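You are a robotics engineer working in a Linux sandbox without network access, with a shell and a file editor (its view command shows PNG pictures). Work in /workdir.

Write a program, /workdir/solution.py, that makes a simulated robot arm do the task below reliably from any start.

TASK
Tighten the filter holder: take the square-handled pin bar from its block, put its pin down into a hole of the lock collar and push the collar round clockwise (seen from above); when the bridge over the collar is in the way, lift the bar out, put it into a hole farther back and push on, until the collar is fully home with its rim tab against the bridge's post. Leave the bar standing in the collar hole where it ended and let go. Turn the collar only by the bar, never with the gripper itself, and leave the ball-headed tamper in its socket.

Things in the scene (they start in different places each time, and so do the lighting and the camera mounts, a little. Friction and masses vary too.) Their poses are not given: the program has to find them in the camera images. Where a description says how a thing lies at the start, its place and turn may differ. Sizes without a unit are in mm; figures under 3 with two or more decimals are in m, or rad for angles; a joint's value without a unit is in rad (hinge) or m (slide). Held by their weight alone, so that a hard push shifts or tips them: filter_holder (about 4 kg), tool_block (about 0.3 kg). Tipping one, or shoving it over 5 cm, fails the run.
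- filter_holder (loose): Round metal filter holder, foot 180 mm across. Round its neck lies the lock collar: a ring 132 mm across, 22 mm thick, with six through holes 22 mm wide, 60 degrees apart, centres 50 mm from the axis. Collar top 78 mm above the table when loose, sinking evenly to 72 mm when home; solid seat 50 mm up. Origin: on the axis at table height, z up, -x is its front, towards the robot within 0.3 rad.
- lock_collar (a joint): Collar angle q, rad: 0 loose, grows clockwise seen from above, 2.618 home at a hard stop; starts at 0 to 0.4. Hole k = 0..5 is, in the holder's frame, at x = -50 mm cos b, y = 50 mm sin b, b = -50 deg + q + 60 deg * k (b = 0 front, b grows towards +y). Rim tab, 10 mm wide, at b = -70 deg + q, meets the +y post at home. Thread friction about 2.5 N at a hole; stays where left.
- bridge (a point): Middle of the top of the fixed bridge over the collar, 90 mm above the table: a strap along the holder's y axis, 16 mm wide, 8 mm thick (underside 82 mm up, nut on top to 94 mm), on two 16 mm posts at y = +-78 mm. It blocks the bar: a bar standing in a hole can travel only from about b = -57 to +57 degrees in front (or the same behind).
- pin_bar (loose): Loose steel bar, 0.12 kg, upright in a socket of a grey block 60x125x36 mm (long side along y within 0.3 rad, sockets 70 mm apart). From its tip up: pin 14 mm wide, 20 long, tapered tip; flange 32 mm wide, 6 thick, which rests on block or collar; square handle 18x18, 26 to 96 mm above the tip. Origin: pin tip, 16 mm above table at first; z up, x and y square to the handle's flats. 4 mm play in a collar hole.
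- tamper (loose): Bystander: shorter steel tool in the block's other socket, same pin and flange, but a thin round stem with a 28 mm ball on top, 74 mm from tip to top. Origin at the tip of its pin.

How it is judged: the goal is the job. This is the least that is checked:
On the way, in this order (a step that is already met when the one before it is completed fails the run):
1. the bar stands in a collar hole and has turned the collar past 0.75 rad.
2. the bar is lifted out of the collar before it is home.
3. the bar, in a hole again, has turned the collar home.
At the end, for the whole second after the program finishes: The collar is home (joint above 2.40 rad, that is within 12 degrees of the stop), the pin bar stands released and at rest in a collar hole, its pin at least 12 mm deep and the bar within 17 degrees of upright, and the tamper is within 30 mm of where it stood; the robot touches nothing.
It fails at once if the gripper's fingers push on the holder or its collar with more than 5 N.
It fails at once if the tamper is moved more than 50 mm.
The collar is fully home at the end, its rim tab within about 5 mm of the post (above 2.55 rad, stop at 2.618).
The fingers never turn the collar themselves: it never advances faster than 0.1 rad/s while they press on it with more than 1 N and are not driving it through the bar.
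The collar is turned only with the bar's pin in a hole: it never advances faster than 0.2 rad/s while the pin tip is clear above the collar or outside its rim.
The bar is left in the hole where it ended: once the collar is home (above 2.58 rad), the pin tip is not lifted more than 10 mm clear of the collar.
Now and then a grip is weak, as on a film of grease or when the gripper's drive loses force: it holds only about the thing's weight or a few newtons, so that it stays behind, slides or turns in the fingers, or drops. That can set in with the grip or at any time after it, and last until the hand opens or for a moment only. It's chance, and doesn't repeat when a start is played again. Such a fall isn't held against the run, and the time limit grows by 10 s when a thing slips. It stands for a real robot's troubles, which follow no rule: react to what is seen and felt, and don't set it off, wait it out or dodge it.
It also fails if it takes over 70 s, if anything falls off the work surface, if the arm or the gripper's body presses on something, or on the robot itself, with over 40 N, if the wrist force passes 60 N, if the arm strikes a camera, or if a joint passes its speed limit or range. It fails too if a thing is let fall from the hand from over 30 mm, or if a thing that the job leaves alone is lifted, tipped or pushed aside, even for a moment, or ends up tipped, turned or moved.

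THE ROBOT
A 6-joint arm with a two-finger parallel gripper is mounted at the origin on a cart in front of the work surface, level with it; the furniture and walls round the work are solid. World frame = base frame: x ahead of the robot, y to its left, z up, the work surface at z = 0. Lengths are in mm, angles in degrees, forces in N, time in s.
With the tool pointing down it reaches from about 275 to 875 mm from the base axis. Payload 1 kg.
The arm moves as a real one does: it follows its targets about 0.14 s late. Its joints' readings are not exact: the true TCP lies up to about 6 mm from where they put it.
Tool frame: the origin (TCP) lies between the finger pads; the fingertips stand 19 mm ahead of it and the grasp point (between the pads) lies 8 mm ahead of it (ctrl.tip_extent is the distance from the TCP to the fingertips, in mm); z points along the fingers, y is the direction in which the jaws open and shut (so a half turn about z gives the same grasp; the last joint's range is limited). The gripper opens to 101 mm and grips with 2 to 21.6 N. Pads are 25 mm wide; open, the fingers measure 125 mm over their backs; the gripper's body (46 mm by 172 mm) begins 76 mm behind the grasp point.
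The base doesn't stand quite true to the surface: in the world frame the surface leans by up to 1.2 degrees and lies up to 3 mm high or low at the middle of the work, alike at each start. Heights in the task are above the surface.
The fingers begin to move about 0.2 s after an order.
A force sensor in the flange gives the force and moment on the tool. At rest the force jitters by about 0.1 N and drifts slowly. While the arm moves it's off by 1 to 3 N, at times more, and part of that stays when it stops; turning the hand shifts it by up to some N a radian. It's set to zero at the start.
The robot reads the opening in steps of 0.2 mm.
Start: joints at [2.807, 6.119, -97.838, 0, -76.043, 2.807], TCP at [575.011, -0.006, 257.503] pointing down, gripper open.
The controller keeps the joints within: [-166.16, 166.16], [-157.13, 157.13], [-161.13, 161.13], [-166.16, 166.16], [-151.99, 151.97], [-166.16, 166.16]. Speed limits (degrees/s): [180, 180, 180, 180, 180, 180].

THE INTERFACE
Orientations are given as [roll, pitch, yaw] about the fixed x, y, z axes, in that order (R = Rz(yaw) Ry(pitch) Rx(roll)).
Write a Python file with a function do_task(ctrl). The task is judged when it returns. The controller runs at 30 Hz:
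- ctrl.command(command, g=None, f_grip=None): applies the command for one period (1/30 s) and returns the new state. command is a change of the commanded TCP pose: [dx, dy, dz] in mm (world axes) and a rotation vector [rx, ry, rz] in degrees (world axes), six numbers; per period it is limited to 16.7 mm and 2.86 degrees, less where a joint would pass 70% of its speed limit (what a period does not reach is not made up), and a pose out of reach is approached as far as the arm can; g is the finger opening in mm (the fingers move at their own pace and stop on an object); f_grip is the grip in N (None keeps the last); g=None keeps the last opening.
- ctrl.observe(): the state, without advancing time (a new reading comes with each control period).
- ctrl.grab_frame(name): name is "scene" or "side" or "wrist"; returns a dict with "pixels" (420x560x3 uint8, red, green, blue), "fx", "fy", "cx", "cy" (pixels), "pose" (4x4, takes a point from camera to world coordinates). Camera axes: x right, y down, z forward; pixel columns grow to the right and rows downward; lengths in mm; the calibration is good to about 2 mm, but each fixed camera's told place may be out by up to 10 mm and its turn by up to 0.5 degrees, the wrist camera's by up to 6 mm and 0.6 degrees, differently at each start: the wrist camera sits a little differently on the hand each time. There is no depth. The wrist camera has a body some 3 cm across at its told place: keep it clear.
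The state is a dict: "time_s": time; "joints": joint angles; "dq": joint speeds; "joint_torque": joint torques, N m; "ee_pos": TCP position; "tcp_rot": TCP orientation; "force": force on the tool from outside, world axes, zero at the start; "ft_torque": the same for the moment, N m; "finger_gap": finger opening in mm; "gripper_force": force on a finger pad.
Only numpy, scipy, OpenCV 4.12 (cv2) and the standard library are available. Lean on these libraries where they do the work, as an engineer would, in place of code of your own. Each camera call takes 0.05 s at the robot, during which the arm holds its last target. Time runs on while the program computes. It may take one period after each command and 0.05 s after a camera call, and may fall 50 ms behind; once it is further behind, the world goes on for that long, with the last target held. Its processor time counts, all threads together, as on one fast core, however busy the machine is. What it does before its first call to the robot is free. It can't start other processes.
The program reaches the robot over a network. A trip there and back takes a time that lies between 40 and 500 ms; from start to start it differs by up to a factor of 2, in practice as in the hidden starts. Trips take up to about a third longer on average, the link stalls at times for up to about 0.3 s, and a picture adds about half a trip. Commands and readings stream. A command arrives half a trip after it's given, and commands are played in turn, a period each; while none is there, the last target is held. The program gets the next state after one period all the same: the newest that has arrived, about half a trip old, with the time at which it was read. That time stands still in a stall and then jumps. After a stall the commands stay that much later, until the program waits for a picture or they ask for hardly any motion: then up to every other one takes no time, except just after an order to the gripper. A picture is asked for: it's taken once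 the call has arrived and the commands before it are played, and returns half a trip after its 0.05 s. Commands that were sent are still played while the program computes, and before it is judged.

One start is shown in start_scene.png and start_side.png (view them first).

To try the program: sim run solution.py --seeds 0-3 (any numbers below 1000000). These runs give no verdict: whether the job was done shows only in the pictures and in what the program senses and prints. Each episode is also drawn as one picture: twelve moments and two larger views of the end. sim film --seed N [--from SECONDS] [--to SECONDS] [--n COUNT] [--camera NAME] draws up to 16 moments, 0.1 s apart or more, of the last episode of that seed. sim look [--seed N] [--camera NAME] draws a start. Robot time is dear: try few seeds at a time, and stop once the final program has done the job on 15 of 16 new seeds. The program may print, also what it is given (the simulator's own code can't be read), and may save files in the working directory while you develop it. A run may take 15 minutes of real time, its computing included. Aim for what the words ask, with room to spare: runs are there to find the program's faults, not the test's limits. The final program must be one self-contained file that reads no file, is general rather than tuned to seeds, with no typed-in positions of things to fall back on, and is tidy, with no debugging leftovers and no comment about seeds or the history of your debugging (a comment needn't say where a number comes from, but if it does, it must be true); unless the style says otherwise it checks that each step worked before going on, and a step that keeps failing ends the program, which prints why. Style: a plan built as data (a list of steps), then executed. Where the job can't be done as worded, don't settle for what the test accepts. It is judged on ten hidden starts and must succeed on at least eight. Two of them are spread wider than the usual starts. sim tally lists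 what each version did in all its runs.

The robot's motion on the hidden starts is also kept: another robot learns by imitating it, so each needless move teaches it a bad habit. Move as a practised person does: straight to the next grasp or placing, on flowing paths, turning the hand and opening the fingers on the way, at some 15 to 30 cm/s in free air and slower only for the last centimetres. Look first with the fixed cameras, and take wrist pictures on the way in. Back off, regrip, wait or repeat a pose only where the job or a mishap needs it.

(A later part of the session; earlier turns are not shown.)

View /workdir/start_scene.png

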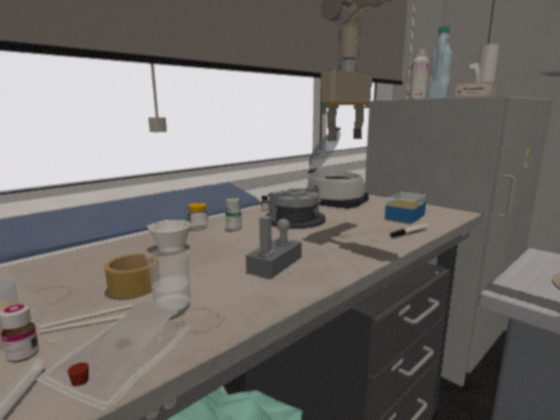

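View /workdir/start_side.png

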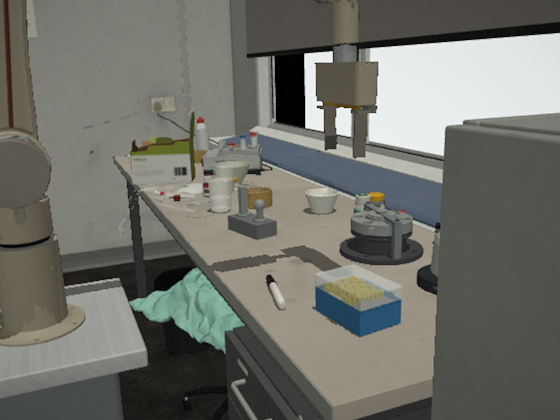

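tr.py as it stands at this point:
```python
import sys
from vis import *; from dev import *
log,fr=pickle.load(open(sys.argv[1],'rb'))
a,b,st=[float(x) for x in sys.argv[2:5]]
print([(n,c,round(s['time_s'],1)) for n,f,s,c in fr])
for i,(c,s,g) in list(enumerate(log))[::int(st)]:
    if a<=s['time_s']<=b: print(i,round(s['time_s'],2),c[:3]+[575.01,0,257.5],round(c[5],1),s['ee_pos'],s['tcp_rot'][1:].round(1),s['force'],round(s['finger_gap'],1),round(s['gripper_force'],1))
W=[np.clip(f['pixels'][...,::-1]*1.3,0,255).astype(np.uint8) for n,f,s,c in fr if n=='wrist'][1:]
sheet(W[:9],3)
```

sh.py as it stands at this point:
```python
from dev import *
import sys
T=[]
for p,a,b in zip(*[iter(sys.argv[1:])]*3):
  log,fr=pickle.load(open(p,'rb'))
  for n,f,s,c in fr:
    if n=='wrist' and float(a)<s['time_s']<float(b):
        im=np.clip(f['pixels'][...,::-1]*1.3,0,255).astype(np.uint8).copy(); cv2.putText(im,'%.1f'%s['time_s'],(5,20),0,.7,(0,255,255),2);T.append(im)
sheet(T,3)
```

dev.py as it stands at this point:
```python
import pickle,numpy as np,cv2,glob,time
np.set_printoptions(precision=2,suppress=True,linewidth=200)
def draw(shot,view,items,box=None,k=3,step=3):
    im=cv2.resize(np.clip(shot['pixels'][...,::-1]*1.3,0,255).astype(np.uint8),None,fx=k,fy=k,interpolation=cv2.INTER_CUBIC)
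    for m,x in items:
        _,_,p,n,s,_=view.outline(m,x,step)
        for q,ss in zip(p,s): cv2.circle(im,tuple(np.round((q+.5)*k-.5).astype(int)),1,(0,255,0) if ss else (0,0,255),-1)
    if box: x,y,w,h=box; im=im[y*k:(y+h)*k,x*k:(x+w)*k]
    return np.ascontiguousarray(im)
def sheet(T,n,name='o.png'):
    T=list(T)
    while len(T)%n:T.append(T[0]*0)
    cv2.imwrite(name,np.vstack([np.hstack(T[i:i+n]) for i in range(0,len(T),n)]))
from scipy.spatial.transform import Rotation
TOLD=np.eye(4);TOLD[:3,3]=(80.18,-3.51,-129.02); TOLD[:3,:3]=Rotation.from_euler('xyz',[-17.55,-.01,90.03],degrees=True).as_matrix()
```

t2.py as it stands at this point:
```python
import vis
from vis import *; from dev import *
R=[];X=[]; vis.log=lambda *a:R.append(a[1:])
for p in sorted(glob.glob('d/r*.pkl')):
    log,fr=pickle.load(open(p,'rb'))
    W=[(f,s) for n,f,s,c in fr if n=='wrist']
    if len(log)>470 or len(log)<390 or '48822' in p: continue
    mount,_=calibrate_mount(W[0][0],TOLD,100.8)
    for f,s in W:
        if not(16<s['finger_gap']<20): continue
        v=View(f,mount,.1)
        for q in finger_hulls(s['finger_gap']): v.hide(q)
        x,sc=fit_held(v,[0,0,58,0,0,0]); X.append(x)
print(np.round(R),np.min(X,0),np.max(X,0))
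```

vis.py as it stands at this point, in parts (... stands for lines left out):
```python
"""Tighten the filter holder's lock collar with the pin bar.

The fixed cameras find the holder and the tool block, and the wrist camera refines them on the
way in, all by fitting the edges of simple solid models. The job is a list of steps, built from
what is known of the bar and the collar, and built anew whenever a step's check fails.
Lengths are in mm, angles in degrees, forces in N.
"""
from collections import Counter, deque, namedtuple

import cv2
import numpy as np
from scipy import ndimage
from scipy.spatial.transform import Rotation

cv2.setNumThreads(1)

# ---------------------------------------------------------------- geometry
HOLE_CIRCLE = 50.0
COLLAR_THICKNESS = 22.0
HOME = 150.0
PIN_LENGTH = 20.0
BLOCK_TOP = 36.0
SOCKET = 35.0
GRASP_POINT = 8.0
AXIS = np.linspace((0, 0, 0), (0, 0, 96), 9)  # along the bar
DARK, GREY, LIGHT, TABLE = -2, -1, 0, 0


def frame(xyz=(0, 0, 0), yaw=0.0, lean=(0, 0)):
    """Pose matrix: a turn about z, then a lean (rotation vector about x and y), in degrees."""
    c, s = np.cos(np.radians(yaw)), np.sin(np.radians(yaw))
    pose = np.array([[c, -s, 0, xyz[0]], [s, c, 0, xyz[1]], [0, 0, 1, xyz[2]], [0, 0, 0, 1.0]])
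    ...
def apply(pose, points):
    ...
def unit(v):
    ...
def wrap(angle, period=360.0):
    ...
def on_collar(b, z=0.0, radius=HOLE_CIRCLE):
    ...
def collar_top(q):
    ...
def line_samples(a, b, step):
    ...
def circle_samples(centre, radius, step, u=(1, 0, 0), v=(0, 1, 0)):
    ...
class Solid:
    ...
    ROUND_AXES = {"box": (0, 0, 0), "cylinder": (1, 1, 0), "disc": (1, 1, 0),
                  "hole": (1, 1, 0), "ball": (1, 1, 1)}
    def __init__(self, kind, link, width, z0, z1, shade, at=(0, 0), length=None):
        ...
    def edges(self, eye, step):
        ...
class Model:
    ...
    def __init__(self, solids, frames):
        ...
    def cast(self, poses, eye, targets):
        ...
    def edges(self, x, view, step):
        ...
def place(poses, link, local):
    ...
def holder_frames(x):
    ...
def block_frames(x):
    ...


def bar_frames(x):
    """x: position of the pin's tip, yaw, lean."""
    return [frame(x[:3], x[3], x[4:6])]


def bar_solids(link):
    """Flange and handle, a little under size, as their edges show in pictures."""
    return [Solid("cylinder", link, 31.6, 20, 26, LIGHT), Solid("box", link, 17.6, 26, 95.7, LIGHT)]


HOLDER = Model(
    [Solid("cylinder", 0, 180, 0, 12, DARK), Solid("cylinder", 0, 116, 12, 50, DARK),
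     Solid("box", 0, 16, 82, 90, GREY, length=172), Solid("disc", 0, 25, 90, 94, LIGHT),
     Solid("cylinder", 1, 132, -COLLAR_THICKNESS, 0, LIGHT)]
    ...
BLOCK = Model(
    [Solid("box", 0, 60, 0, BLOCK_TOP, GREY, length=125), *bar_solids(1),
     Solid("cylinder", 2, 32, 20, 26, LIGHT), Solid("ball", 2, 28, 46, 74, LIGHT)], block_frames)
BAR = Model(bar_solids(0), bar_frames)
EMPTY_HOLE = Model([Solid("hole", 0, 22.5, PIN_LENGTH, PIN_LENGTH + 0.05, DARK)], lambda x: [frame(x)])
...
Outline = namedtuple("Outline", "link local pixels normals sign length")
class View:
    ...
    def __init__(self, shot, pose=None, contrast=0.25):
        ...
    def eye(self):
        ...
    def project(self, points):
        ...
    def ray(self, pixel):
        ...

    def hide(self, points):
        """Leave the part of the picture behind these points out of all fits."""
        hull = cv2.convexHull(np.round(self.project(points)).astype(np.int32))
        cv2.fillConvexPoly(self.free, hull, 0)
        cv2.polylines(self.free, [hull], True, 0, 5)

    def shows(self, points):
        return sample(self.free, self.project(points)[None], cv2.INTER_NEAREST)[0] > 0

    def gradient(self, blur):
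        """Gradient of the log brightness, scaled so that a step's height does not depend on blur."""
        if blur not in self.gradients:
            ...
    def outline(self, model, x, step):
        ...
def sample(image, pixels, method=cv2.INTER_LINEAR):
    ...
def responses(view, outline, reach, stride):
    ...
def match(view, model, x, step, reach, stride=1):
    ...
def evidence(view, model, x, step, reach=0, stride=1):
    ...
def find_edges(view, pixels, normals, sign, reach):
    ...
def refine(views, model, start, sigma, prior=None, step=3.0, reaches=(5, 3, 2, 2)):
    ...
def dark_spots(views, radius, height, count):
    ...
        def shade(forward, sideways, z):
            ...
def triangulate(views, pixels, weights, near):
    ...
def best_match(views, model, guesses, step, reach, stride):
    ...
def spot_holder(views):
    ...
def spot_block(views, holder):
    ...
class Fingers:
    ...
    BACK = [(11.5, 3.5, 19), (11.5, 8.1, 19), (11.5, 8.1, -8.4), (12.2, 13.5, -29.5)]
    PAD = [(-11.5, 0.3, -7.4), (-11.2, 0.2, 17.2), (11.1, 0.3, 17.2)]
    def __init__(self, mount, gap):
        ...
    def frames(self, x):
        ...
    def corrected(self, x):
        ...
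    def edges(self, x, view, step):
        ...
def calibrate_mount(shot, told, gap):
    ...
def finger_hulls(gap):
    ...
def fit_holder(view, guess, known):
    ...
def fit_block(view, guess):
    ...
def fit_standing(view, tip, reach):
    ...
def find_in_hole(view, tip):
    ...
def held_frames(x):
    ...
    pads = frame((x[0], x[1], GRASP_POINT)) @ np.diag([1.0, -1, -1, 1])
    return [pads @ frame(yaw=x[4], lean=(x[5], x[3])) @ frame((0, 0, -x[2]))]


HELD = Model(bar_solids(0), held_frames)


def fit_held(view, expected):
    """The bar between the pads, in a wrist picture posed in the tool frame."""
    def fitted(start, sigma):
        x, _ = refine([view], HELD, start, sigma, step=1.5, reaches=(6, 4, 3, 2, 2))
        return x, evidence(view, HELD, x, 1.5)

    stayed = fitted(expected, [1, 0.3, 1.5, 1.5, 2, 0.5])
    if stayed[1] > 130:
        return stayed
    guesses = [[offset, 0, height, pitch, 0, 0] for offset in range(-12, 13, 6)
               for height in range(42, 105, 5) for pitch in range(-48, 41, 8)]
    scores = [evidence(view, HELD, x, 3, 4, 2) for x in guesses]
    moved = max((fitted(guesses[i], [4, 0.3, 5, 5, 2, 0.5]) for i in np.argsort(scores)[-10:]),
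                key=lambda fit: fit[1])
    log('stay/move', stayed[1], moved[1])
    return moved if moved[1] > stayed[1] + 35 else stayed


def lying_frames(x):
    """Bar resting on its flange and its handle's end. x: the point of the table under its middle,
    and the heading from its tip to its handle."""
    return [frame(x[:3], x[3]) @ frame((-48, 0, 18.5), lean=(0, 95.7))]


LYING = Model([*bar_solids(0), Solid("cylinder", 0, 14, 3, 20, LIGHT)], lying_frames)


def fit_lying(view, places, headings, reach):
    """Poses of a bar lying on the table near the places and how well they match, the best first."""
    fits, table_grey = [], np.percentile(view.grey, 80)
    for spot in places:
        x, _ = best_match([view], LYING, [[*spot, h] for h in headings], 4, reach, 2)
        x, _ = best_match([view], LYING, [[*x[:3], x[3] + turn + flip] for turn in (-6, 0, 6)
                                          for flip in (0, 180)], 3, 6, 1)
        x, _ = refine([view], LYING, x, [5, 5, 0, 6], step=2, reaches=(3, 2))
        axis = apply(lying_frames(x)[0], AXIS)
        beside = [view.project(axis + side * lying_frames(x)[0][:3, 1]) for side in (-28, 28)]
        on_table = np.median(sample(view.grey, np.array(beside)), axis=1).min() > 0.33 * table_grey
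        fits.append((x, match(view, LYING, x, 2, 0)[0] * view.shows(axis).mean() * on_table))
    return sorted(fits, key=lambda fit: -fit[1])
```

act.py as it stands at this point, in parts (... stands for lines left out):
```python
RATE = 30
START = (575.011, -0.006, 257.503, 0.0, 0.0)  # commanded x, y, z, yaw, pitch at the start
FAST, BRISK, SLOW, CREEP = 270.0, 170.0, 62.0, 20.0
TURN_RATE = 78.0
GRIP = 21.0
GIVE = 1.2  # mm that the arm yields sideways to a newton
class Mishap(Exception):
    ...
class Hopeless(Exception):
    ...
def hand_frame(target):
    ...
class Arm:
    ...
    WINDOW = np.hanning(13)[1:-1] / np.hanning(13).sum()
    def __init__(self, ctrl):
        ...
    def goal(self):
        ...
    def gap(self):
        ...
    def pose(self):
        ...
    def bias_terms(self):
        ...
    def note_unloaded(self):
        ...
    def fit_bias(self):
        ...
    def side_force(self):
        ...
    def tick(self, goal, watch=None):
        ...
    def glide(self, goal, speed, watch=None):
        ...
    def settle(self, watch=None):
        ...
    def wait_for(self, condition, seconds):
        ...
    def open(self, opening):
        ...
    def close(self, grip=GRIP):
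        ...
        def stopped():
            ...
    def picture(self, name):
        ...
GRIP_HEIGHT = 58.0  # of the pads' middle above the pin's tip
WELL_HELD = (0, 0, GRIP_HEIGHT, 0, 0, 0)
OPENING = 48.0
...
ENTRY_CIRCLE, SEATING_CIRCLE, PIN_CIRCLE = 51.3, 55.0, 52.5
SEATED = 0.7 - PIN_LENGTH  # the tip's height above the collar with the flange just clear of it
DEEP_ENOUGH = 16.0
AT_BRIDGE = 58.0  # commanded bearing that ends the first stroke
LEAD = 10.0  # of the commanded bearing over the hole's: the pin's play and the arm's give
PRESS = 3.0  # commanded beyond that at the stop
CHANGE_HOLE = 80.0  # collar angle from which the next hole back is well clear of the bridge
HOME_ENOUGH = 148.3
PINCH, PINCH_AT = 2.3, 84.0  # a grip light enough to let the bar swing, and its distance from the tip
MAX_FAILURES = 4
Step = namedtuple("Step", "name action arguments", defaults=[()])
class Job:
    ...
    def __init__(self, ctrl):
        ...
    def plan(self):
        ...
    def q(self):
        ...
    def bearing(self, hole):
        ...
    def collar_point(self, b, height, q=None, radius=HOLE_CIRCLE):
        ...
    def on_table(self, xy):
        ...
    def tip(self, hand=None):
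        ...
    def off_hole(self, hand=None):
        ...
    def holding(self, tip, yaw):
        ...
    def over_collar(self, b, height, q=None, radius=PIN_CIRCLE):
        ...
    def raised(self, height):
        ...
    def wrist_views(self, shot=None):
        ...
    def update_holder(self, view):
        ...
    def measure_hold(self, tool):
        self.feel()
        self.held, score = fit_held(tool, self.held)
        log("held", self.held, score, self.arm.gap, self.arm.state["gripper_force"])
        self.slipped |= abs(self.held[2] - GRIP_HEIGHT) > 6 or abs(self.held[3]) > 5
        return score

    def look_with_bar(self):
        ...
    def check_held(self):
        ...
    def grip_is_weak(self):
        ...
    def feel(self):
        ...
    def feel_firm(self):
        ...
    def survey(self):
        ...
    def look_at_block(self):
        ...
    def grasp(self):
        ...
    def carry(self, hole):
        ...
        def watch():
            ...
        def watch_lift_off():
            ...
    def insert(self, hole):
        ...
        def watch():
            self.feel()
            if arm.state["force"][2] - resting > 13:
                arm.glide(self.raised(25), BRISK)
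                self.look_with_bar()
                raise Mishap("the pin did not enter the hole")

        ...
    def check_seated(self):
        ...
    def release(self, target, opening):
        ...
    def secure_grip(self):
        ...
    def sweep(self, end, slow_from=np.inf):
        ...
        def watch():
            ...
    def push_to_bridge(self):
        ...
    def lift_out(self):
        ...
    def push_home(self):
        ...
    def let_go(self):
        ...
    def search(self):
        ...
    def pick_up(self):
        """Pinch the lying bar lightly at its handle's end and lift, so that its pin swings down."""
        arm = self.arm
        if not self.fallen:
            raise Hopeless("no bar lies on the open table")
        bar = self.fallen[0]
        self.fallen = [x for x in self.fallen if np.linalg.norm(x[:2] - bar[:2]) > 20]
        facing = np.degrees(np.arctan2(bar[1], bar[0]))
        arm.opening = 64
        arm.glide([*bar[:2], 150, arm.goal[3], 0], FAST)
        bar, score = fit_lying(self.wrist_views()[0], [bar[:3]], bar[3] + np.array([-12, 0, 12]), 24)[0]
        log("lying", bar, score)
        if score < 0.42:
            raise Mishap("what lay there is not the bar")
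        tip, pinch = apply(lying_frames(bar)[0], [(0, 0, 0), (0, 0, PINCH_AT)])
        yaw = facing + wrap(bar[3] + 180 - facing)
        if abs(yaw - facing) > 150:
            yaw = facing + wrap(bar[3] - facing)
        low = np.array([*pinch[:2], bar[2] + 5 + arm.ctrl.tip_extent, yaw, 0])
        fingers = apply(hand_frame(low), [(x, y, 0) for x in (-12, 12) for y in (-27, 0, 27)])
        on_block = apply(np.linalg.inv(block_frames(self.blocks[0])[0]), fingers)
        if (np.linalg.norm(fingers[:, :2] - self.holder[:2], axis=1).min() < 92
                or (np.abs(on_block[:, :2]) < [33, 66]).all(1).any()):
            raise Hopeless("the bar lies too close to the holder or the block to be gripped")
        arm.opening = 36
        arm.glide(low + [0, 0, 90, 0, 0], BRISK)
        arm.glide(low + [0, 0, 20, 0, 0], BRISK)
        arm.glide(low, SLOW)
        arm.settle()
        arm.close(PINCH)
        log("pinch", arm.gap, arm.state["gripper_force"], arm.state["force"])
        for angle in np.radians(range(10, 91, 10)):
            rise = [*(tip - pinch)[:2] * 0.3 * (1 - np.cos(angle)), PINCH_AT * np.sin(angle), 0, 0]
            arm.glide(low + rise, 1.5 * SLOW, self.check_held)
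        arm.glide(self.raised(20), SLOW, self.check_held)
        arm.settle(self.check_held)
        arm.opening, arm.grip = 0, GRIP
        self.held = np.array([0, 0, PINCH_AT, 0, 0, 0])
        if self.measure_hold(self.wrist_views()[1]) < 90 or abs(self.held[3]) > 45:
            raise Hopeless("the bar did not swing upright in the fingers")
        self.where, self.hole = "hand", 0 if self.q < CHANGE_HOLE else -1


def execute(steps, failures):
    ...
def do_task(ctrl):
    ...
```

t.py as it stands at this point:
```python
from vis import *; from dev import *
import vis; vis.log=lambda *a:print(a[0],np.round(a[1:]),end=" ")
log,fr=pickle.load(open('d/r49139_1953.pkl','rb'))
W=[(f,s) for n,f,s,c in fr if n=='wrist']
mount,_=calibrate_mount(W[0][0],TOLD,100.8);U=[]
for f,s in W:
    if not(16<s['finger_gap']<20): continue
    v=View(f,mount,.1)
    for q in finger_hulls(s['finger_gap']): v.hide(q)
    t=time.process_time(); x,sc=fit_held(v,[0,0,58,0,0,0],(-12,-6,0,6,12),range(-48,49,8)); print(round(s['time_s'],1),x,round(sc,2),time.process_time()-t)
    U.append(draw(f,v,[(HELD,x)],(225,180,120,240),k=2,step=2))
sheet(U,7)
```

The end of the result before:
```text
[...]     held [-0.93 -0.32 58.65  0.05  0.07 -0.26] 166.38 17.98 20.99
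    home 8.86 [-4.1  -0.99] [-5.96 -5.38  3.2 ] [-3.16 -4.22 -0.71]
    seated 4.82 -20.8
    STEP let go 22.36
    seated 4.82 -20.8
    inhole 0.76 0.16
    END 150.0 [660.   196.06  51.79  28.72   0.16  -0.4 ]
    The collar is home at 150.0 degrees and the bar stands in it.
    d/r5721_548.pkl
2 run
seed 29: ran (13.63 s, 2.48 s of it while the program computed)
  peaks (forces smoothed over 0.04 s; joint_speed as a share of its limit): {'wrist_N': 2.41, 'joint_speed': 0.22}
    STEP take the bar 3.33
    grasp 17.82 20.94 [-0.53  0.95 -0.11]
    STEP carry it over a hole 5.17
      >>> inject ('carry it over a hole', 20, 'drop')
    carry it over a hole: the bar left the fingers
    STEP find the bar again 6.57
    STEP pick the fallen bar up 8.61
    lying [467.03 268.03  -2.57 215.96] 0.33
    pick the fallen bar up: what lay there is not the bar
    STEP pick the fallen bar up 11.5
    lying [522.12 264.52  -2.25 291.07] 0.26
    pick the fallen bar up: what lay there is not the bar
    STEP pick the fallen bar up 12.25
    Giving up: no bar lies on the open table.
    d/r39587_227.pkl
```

```bash
cd /workdir; grep "lying?" out.txt | cut -c1-500; python3 tr.py d/r5721_548.pkl 11 16.5 4; python3 sh.py d/r39587_227.pkl 6 13 d/r5721_548.pkl 10 18
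```

View /workdir/o.png

```text
    lying? [(array([494.85, 269.15,  -2.57, 214.66]), np.float64(0.39)), (array([527.22, 267.11,  -2.25, 293.89]), np.float64(0.34)), (array([368.06, 184.24,  -2.29,  30.23]), np.float64(0.21)), (array([615.4 , 243.87,  -1.94, 112.42]), np.float64(0.15)), (array([601.09, 114.06,  -1.66,  51.01]), np.float64(0.13)), (array([367.53, 381.41,  -2.84, 346.1 ]), np.float64(0.1)), (array([559.03, 390.39,  -2.21,  94.04]), np.float64(0.03)), (array([552.77, 400.08,  -2.53, 217.77]), np.float64(0.01)), (
[('scene', 0, 0.3), ('side', 0, 0.7), ('wrist', 0, 1.1), ('wrist', 35, 3.2), ('wrist', 133, 7.0), ('wrist', 236, 11.0), ('wrist', 288, 13.2), ('wrist', 325, 14.9), ('wrist', 351, 16.2), ('wrist', 388, 18.0), ('wrist', 491, 22.4), ('wrist', 548, 24.7)]
236 11.08 [664.13 200.34 156.27] -65.1 [663.72 200.44 155.  ] [  0.  -65.1] [-1.7 -0.2 -1.1] 17.8 21.0
240 11.22 [663.01 198.7  156.16] -62.9 [664.03 200.44 155.83] [  0.  -65.1] [-1.78 -0.3  -1.27] 17.8 21.0
244 11.36 [658.97 192.77 155.78] -55.0 [663.79 200.34 155.53] [  0.  -65.1] [-1.12 -0.51 -1.25] 17.8 21.0
248 11.47 [653.84 185.22 155.29] -45.0 [663.9  200.4  156.15] [  0.  -64.6] [-1.55  0.3  -0.82] 17.8 21.0
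252 11.62 [648.68 177.65 154.8 ] -35.0 [662.68 198.51 157.11] [ -0.  -60.6] [-1.42  0.72 -0.72] 17.8 21.0
256 11.72 [643.53 170.08 154.31] -24.9 [659.45 193.6  156.91] [ -0.  -54.4] [-0.33 -1.13 -1.11] 17.8 21.0
260 11.83 [638.39 162.53 153.78] -14.9 [655.8  187.95 156.92] [ -0.1 -47.3] [-0.92  0.12  0.01] 20.3 0.0
264 12.03 [634.35 156.57 150.8 ] -7.0 [649.76 177.99 157.96] [ -0.2 -33.7] [-1.05  0.71  0.46] 25.9 0.0
268 12.16 [632.6  154.9  142.22] -4.8 [645.24 170.86 157.41] [ -0.3 -23.8] [ 0.47  1.39 -0.34] 19.3 6.8
272 12.28 [629.37 155.09 135.27] -4.8 [640.61 163.67 157.35] [ -0.4 -14.7] [-0.24  1.54  0.86] 17.8 20.9
276 12.42 [626.77 155.25 129.32] -4.8 [636.43 158.02 152.85] [-0.3 -8. ] [ 0.15 -0.71 -0.92] 17.8 20.9
280 12.56 [626.5  155.2  122.24] -4.8 [634.12 155.91 144.21] [-0.4 -5.4] [ 0.89 -0.59 -0.78] 17.8 20.9
284 12.66 [626.49 155.17 118.41] -4.8 [633.69 155.66 140.19] [-0.7 -5. ] [ 2.13 -0.03 -0.94] 17.8 20.9
288 13.26 [626.49 155.16 118.09] -4.8 [633.58 155.91 135.36] [-1.  -4.8] [-2.75 -1.32 18.68] 17.8 21.0
292 13.38 [626.49 155.16 122.99] -4.8 [634.   156.03 135.3 ] [-1.1 -4.8] [-1.98 -1.09 18.42] 17.8 21.0
296 13.53 [626.68 155.16 140.24] -4.8 [634.02 156.03 135.34] [-1.1 -4.8] [-1.93 -1.21 18.27] 17.8 21.0
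300 13.64 [629.53 155.1  152.55] -4.9 [634.01 156.02 135.32] [-1.1 -4.8] [-1.84 -1.1  18.48] 17.8 21.0
304 13.74 [632.09 155.01 146.81] -4.9 [633.86 155.97 135.83] [-1.1 -4.8] [-0.18 -0.97 15.23] 17.8 21.0
308 13.93 [629.68 155.17 138.89] -4.9 [628.65 155.14 140.42] [-0.3 -4.8] [ 3.7  -0.68 -1.89] 17.8 21.0
312 14.05 [626.46 155.4  133.21] -4.9 [627.3  155.03 147.82] [ 0.3 -4.8] [ 0.71 -0.62 -0.04] 17.8 21.0
316 14.19 [625.83 155.4  126.11] -4.9 [628.47 155.46 143.43] [ 0.4 -4.9] [ 1.01 -0.01 -1.61] 17.8 21.0
320 14.3 [625.82 155.36 121.13] -4.9 [628.85 155.15 138.84] [ 0.2 -4.9] [1.22 0.17 0.59] 17.8 21.0
324 14.47 [625.82 155.35 120.25] -4.9 [628.38 155.2  137.52] [-0.2 -4.9] [-1.01 -0.5   8.1 ] 17.8 21.0
328 15.06 [625.9  155.35 121.18] -4.9 [631.42 155.55 135.45] [-0.8 -4.9] [-3.38 -1.32 16.88] 17.8 21.0
332 15.21 [626.35 155.33 126.4 ] -4.9 [631.43 155.56 135.45] [-0.8 -4.9] [-3.34 -1.24 16.74] 17.8 21.0
336 15.33 [626.95 155.3  132.5 ] -5.0 [631.43 155.57 135.45] [-0.8 -4.9] [-3.5  -1.17 16.86] 17.8 21.0
340 15.49 [627.18 155.25 130.32] -5.0 [631.78 155.59 135.83] [-0.3 -4.8] [-1.17 -1.26 14.11] 17.8 21.0
344 15.63 [627.18 155.2  123.81] -5.0 [633.31 155.34 136.79] [ 1.2 -4.8] [ 2.3  -1.6   7.03] 17.8 21.0
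348 15.77 [627.17 155.19 121.13] -5.0 [634.68 155.12 136.97] [ 2.7 -4.9] [ 4.4  -0.87  3.8 ] 17.8 21.0
352 16.37 [627.17 155.19 121.35] -5.0 [634.56 155.28 134.74] [ 3.7 -4.9] [ 2.13 -1.51 15.78] 17.8 21.0
356 16.46 [627.17 155.19 128.79] -5.0 [634.57 155.28 134.74] [ 3.7 -4.9] [ 2.06 -1.59 15.92] 17.8 21.0
```

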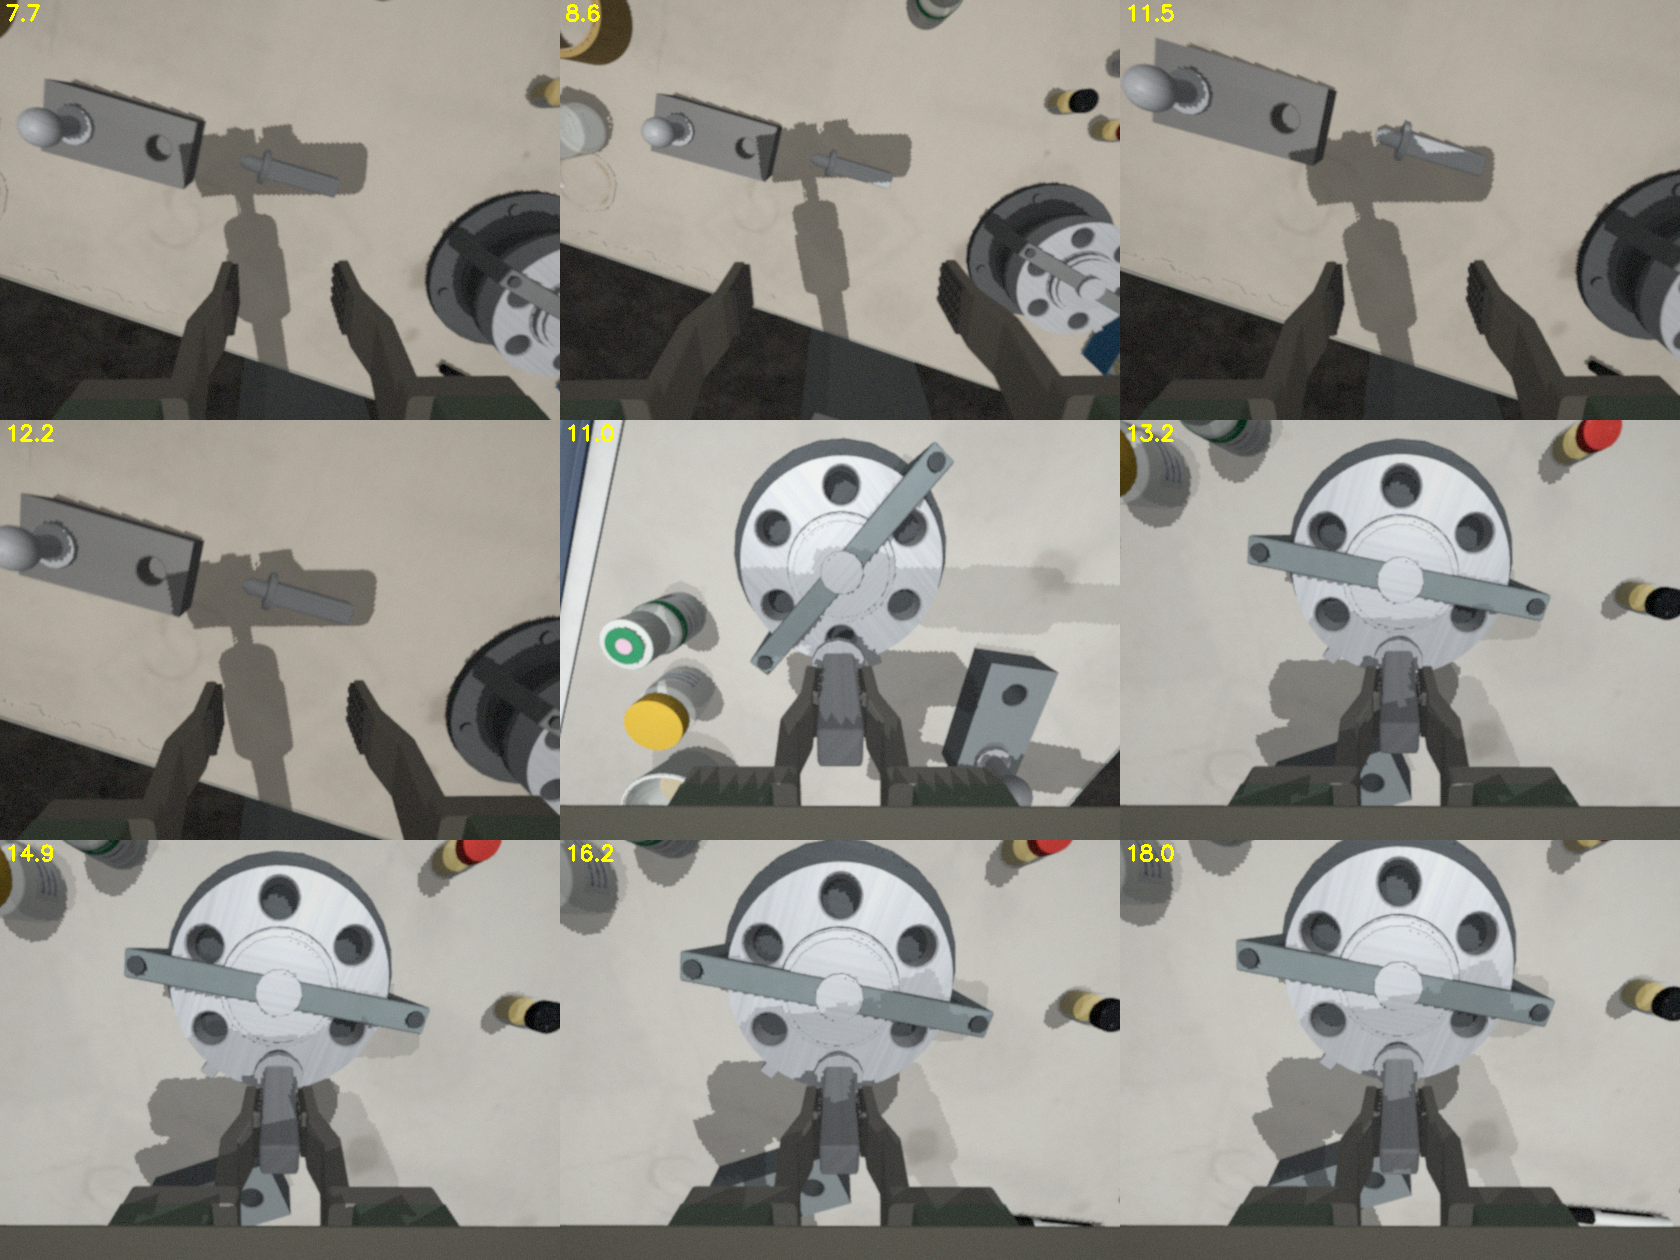

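```bash
cd /workdir; python3 - <<'E'
s=open('vis.py').read()
a=s.index('def fit_held'); b=s.index('def lying_frames')
s=s[:a]+'''def fit_held(view, expected, suspect):
    """The bar between the pads, in a wrist picture posed in the tool frame, and the evidence for it.
    All poses are searched only if a slip is suspected or a quick search points to one."""
    def fitted(start, sigma):
        x, _ = refine([view], HELD, start, sigma, step=1.5, reaches=(6, 4, 3, 2, 2))
        return x, evidence(view, HELD, x, 1.5)

    def searched(offsets, pitches, count):
        guesses = [[offset, 0, height, pitch, 0, 0]
                   for offset in offsets for height in range(42, 105, 5) for pitch in pitches]
        order = np.argsort([evidence(view, HELD, x, 3, 4, 2) for x in guesses])
        return max((fitted(guesses[i], [4, 0.3, 5, 5, 2, 0.5]) for i in order[-count:]),
                   key=lambda fit: fit[1])

    stayed = fitted(expected, [1, 0.3, 1.5, 1.5, 2, 0.5])
    if not suspect and searched([0], range(-16, 17, 8), 3)[1] < stayed[1] + 15:
        return stayed
    moved = searched(range(-12, 13, 6), range(-48, 41, 8), 10)
    log('stay/move', stayed[1], moved[1])
    return moved if moved[1] > stayed[1] + (10 if suspect else 30) else stayed


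'''+s[b:]
s=s.replace('''LYING = Model([*bar_solids(0), Solid("cylinder", 0, 14, 3, 20, LIGHT)], lying_frames)''','''LYING = Model([*bar_solids(0, BLUISH), Solid("cylinder", 0, 14, 3, 20, BLUISH)], lying_frames)''')
s=s.replace("def bar_solids(link):","def bar_solids(link, shade=LIGHT):").replace("20, 26, LIGHT), Solid(\"box\", link, 17.6, 26, 95.7, LIGHT)","20, 26, shade), Solid(\"box\", link, 17.6, 26, 95.7, shade)")
s=s.replace("DARK, GREY, LIGHT, TABLE = -2, -1, 0, 0","DARK, GREY, LIGHT, TABLE, BLUISH = -2, -1, 0, 0, 1  # ranks of shade, for the sign of an edge")
s=s.replace('''    def shows(self''','''    def use_blueness(self):
        """Fit to colour instead of brightness: steel is bluer than the table, in shadow too."""
        red, _, blue = cv2.split(cv2.GaussianBlur(self.pixels.astype(np.float32), (0, 0), 1) + 10)
        self.grey, self.gradients = 100 * blue / red, {}

    def shows(self''')
s=s.replace("    fits, table_grey = [], np.percentile(view.grey, 80)\n","    fits, brightness = [], view.grey / np.percentile(view.grey, 80)\n    view.use_blueness()\n")
s=s.replace("sample(view.grey, np.array(beside)), axis=1).min() > 0.33 * table_grey","sample(brightness.astype(np.float32), np.array(beside)), axis=1).min() > 0.33")
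open('vis.py','w').write(s)
s=open('act.py').read()
s=s.replace("fit_held(tool, self.held)","fit_held(tool, self.held, self.slipped or self.missed_seat)")
s=s.replace('''                arm.glide(self.raised(25), BRISK)
''','''                self.missed_seat = True
                arm.glide(self.raised(25), BRISK)
''')
s=s.replace("        self.held = np.array([0, 0, PINCH_AT, 0, 0, 0])\n","        self.held, self.slipped = np.array([0, 0, PINCH_AT, 0, 0, 0]), True\n")
open('act.py','w').write(s)
E
cat > t.py <<'E'
import vis
from vis import *; from dev import *
vis.log=lambda *a:print(a[0],np.round(a[1:]),end=" ")
U=[]
for p,ts in[('d/r39587_227.pkl',[8.6,12.2]),('d/r49139_748.pkl',[20.7,23.2]),('d/r49139_1953.pkl',[35.4,47.2,57.3,75.3]),('d/r42921_735.pkl',[9.0]),('d/r76079_726.pkl',[9.0]),('d/r8372_440.pkl',[9.6,12.8,19]),('d/r48822_437.pkl',[16.2,19.1])]:
    log,fr=pickle.load(open(p,'rb'))
    W=[(f,s) for n,f,s,c in fr if n=='wrist']
    mount,_=calibrate_mount(W[0][0],TOLD,100.8); V=[View(f) for n,f,s,c in fr[:2]]; h,_=spot_holder(V)
    for t in ts:
        f,s=min(W,key=lambda w:abs(w[1]['time_s']-t)); hand=f['pose']@np.linalg.inv(TOLD); v=View(f,hand@mount,.1)
        for q in finger_hulls(s['finger_gap']): v.hide(apply(hand,q))
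        v.hide(apply(holder_frames(h)[0],[on_collar(b,z,66) for b in range(0,360,30) for z in (0,78)]))
        t0=time.process_time();F=fit_lying(v,[[hand[0,3]+x,hand[1,3]+y,0] for x in(-100,0,100) for y in(-100,0,100)],range(0,360,15),46)
        print(p,t,F[0][0],np.array([x[1] for x in F[:4]]),time.process_time()-t0); U.append(cv2.resize(draw(f,v,[(LYING,F[0][0])],k=2),(420,315),interpolation=cv2.INTER_AREA))
sheet(U,4)
log,fr=pickle.load(open('d/r5721_548.pkl','rb'))
W=[(f,s) for n,f,s,c in fr if n=='wrist']
mount,_=calibrate_mount(W[0][0],TOLD,100.8)
for f,s in W:
    if not(16<s['finger_gap']<20): continue
    v=View(f,mount,.1)
    for q in finger_hulls(s['finger_gap']): v.hide(q)
    t=time.process_time(); x,sc=fit_held(v,[0,0,58,0,0,0],False); print(round(s['time_s'],1),x,round(sc,2),time.process_time()-t)
E
OMP_NUM_THREADS=1 python3 t.py; sed -i 's/0,0,0\]); X/0,0,0],False); X/' t2.py; OMP_NUM_THREADS=1 python3 t2.py
```

View /workdir/o.png

```text
d/r39587_227.pkl 8.6 [554.48 266.69   0.   275.18] [0.45 0.33 0.11 0.11] 1.7108191179999999
d/r39587_227.pkl 12.2 [554.97 266.03   0.   275.13] [0.4  0.12 0.08 0.06] 1.2274159519999999
d/r49139_748.pkl 20.7 [490.4   73.53   0.   176.54] [0.41 0.14 0.14 0.12] 1.0118630469999998
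d/r49139_748.pkl 23.2 [500.71  72.7   -0.   176.4 ] [0.24 0.24 0.15 0.14] 0.9001276160000007
d/r49139_1953.pkl 35.4 [522.74  77.16   0.   173.67] [0.3  0.17 0.16 0.15] 1.095191711
d/r49139_1953.pkl 47.2 [454.81 121.71   0.   335.37] [0.38 0.19 0.17 0.14] 1.0993531040000004
d/r49139_1953.pkl 57.3 [456.3  121.18   0.   335.25] [0.33 0.2  0.15 0.11] 1.2543980620000008
d/r49139_1953.pkl 75.3 [513.98  61.41   0.   200.05] [0.35 0.16 0.15 0.13] 1.0578580870000014
d/r42921_735.pkl 9.0 [483.13 178.48   0.   165.4 ] [0.25 0.17 0.15 0.15] 1.0703466109999997
d/r76079_726.pkl 9.0 [545.81 303.89   0.   278.36] [0.25 0.25 0.12 0.1 ] 1.2030079810000007
d/r8372_440.pkl 9.6 [452.14  66.62   0.   258.5 ] [0.16 0.13 0.09 0.07] 1.0522114239999993
d/r8372_440.pkl 12.8 [182.52  17.3    0.   137.32] [0.17 0.1  0.09 0.05] 1.059393157999999
d/r8372_440.pkl 19 [375.46 122.71   0.    75.52] [0.13 0.09 0.08 0.  ] 1.2296450520000004
d/r48822_437.pkl 16.2 [578.25 180.7    0.    90.88] [0.15 0.09 0.05 0.04] 1.1006492339999987
d/r48822_437.pkl 19.1 [ 486.45 -145.36    0.    186.45] [0.37 0.33 0.07 0.07] 1.2606535349999994
7.0 [ 0.21 -0.16 57.67 -1.36  0.78 -0.22] 199.24 0.06719266499999677
11.0 [ 0.67 -0.38 57.93 -2.36  0.05  0.12] 250.89 0.06574597499999868
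stay/move [163. 192.] 13.2 [ 1.48  0.06 59.89 -1.47  0.15  0.76] 162.86 0.5325899049999983
stay/move [ 70. 205.] 14.9 [-7.4  -0.15 75.79 -9.62  0.2  -0.3 ] 205.35 0.5490068199999989
stay/move [ 83. 208.] 16.2 [-6.79 -0.24 74.82 -9.17  0.56 -0.24] 207.84 0.5335132649999998
stay/move [ 51. 196.] 18.0 [ -8.73  -0.08  78.06 -16.04  -0.68  -0.31] 195.74 0.536177906999999
22.4 [-0.91 -0.32 58.62  0.11  0.35 -0.25] 165.58 0.06975713700000341
[[ 67. 161.]] [-0.32 -0.39 56.69 -1.82 -4.09 -1.15] [ 1.16 -0.   78.05  1.64  2.37  1.02]
```

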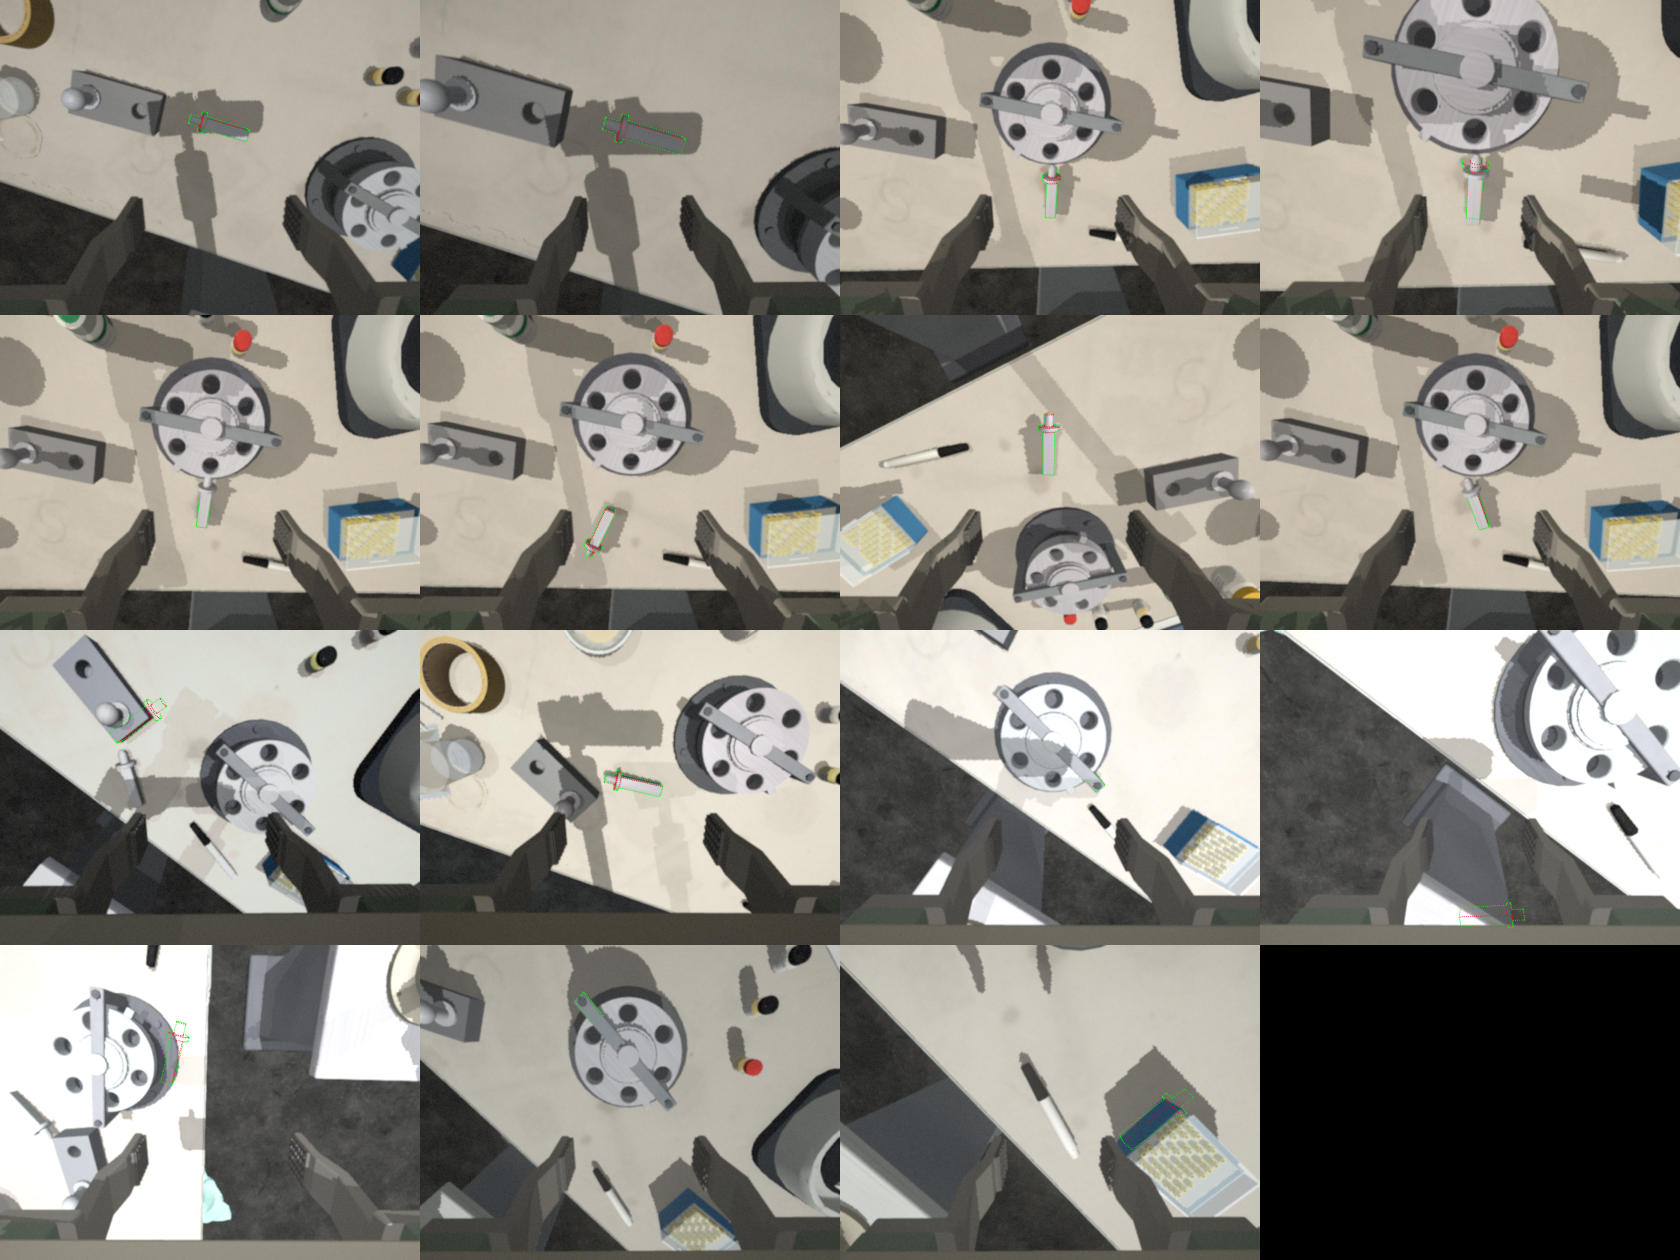

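```bash
cd /workdir; python3 - <<'E'
s=open('vis.py').read()
s=s.replace("(10 if suspect else 30)","(10 if suspect else 22)")
a=s.index('LYING = Model')
s=s[:a]+'''LYING, LYING_BLUISH = (Model([*bar_solids(0, shade), Solid("cylinder", 0, 14, 3, 20, shade)], lying_frames)
                       for shade in (LIGHT, BLUISH))


def fit_lying(view, spots, headings, reach):
    """Poses of a bar lying on the table near the spots and how well they match, the best first.
    Brightness shows the bar best in the light, colour in a shadow."""
    blueness = view.blueness()
    channels = ((view, LYING), (blueness, LYING_BLUISH))
    table_grey, fits = np.percentile(view.grey, 80), []
    for spot, (channel, model) in product(spots, channels):
        x, _ = best_match([channel], model, [[*spot, heading] for heading in headings], 5, reach, 2)
        guesses = [[*x[:3], x[3] + turn + flip] for turn in (-6, 0, 6) for flip in (0, 180)]
        x, _ = best_match([channel], model, guesses, 3, 6, 1)
        x, _ = refine([channel], model, x, [5, 5, 0, 6], step=2, reaches=(3, 2))
        pose = lying_frames(x)[0]
        axis = apply(pose, AXIS)
        beside = view.project(np.array([axis + side * pose[:3, 1] for side in (-28, 28)]))
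        on_table = np.median(sample(view.grey, beside), axis=1).min() > 0.33 * table_grey
        steel = np.median(sample(blueness.grey, view.project(axis)[None])) < 125
        if on_table and steel:
            fits.append((x, sum(match(c, m, x, 2, 1)[0] for c, m in channels) * view.shows(axis).mean()))
    return sorted(fits, key=lambda fit: -fit[1])
'''
a=s.index('    def use_blueness'); b=s.index('    def shows')
s=s[:a]+'''    def blueness(self):
        """The same view with blue over red, in percent, in place of brightness."""
        red, _, blue = cv2.split(cv2.GaussianBlur(self.pixels.astype(np.float32), (0, 0), 1) + 10)
        view = copy(self)
        view.grey, view.gradients = 100 * blue / red, {}
        return view

'''+s[b:]
s=s.replace("deque, namedtuple\n","deque, namedtuple\nfrom copy import copy\nfrom itertools import product\n")
open('vis.py','w').write(s)
E
sed -i 's/^log,fr=pickle.load(open(.d\/r5721.*/raise SystemExit/; s/range(0,360,15),46)$/range(0,360,15),46) or [(np.zeros(4),0)]/' t.py; OMP_NUM_THREADS=1 python3 t.py
```

```text
d/r39587_227.pkl 8.6 [554.48 266.69   0.   275.18] [0.9 0.7 0.5 0.5] 2.4673399480000002
d/r39587_227.pkl 12.2 [554.97 266.03   0.   275.13] [0.88 0.88 0.41 0.32] 2.2511704839999997
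d/r49139_748.pkl 20.7 [490.4   73.53   0.   176.54] [0.99 0.97 0.5  0.45] 1.7449255900000002
d/r49139_748.pkl 23.2 [490.92  73.28   0.   176.37] [0.99 0.62 0.6  0.34] 1.569042262
d/r49139_1953.pkl 35.4 [522.74  77.16   0.   173.67] [0.58 0.51 0.48 0.47] 2.006276411
d/r49139_1953.pkl 47.2 [454.81 121.71  -0.   335.37] [1.16 1.14 1.14 0.56] 1.9155557180000002
d/r49139_1953.pkl 57.3 [456.75 121.04   0.   336.77] [0.88 0.87 0.57 0.5 ] 2.3222299930000005
d/r49139_1953.pkl 75.3 [513.98  61.41   0.   200.05] [0.73 0.72 0.55 0.47] 1.7557050039999993
d/r42921_735.pkl 9.0 [401.15 132.75   0.   232.06] [0.81 0.81 0.72 0.69] 1.8455330299999986
d/r76079_726.pkl 9.0 [545.81 303.89   0.   278.36] [0.76 0.59 0.57 0.55] 2.1858561099999996
d/r8372_440.pkl 9.6 [428.91 -15.75   0.   344.2 ] [0.41 0.4  0.4  0.3 ] 1.8098620459999992
d/r8372_440.pkl 12.8 [314.77 179.31   0.   268.27] [0.67 0.48 0.4  0.4 ] 1.6859956780000012
d/r8372_440.pkl 19 [422.91 205.81   0.   225.81] [0.47 0.44 0.36 0.27] 1.8482875209999996
d/r48822_437.pkl 16.2 [395.81 -52.32  -0.   254.19] [0.53 0.53 0.36 0.33] 1.6590175179999989
d/r48822_437.pkl 19.1 [395.48 -59.83   0.   255.66] [0.46 0.36 0.36 0.33] 1.9101729739999982
```

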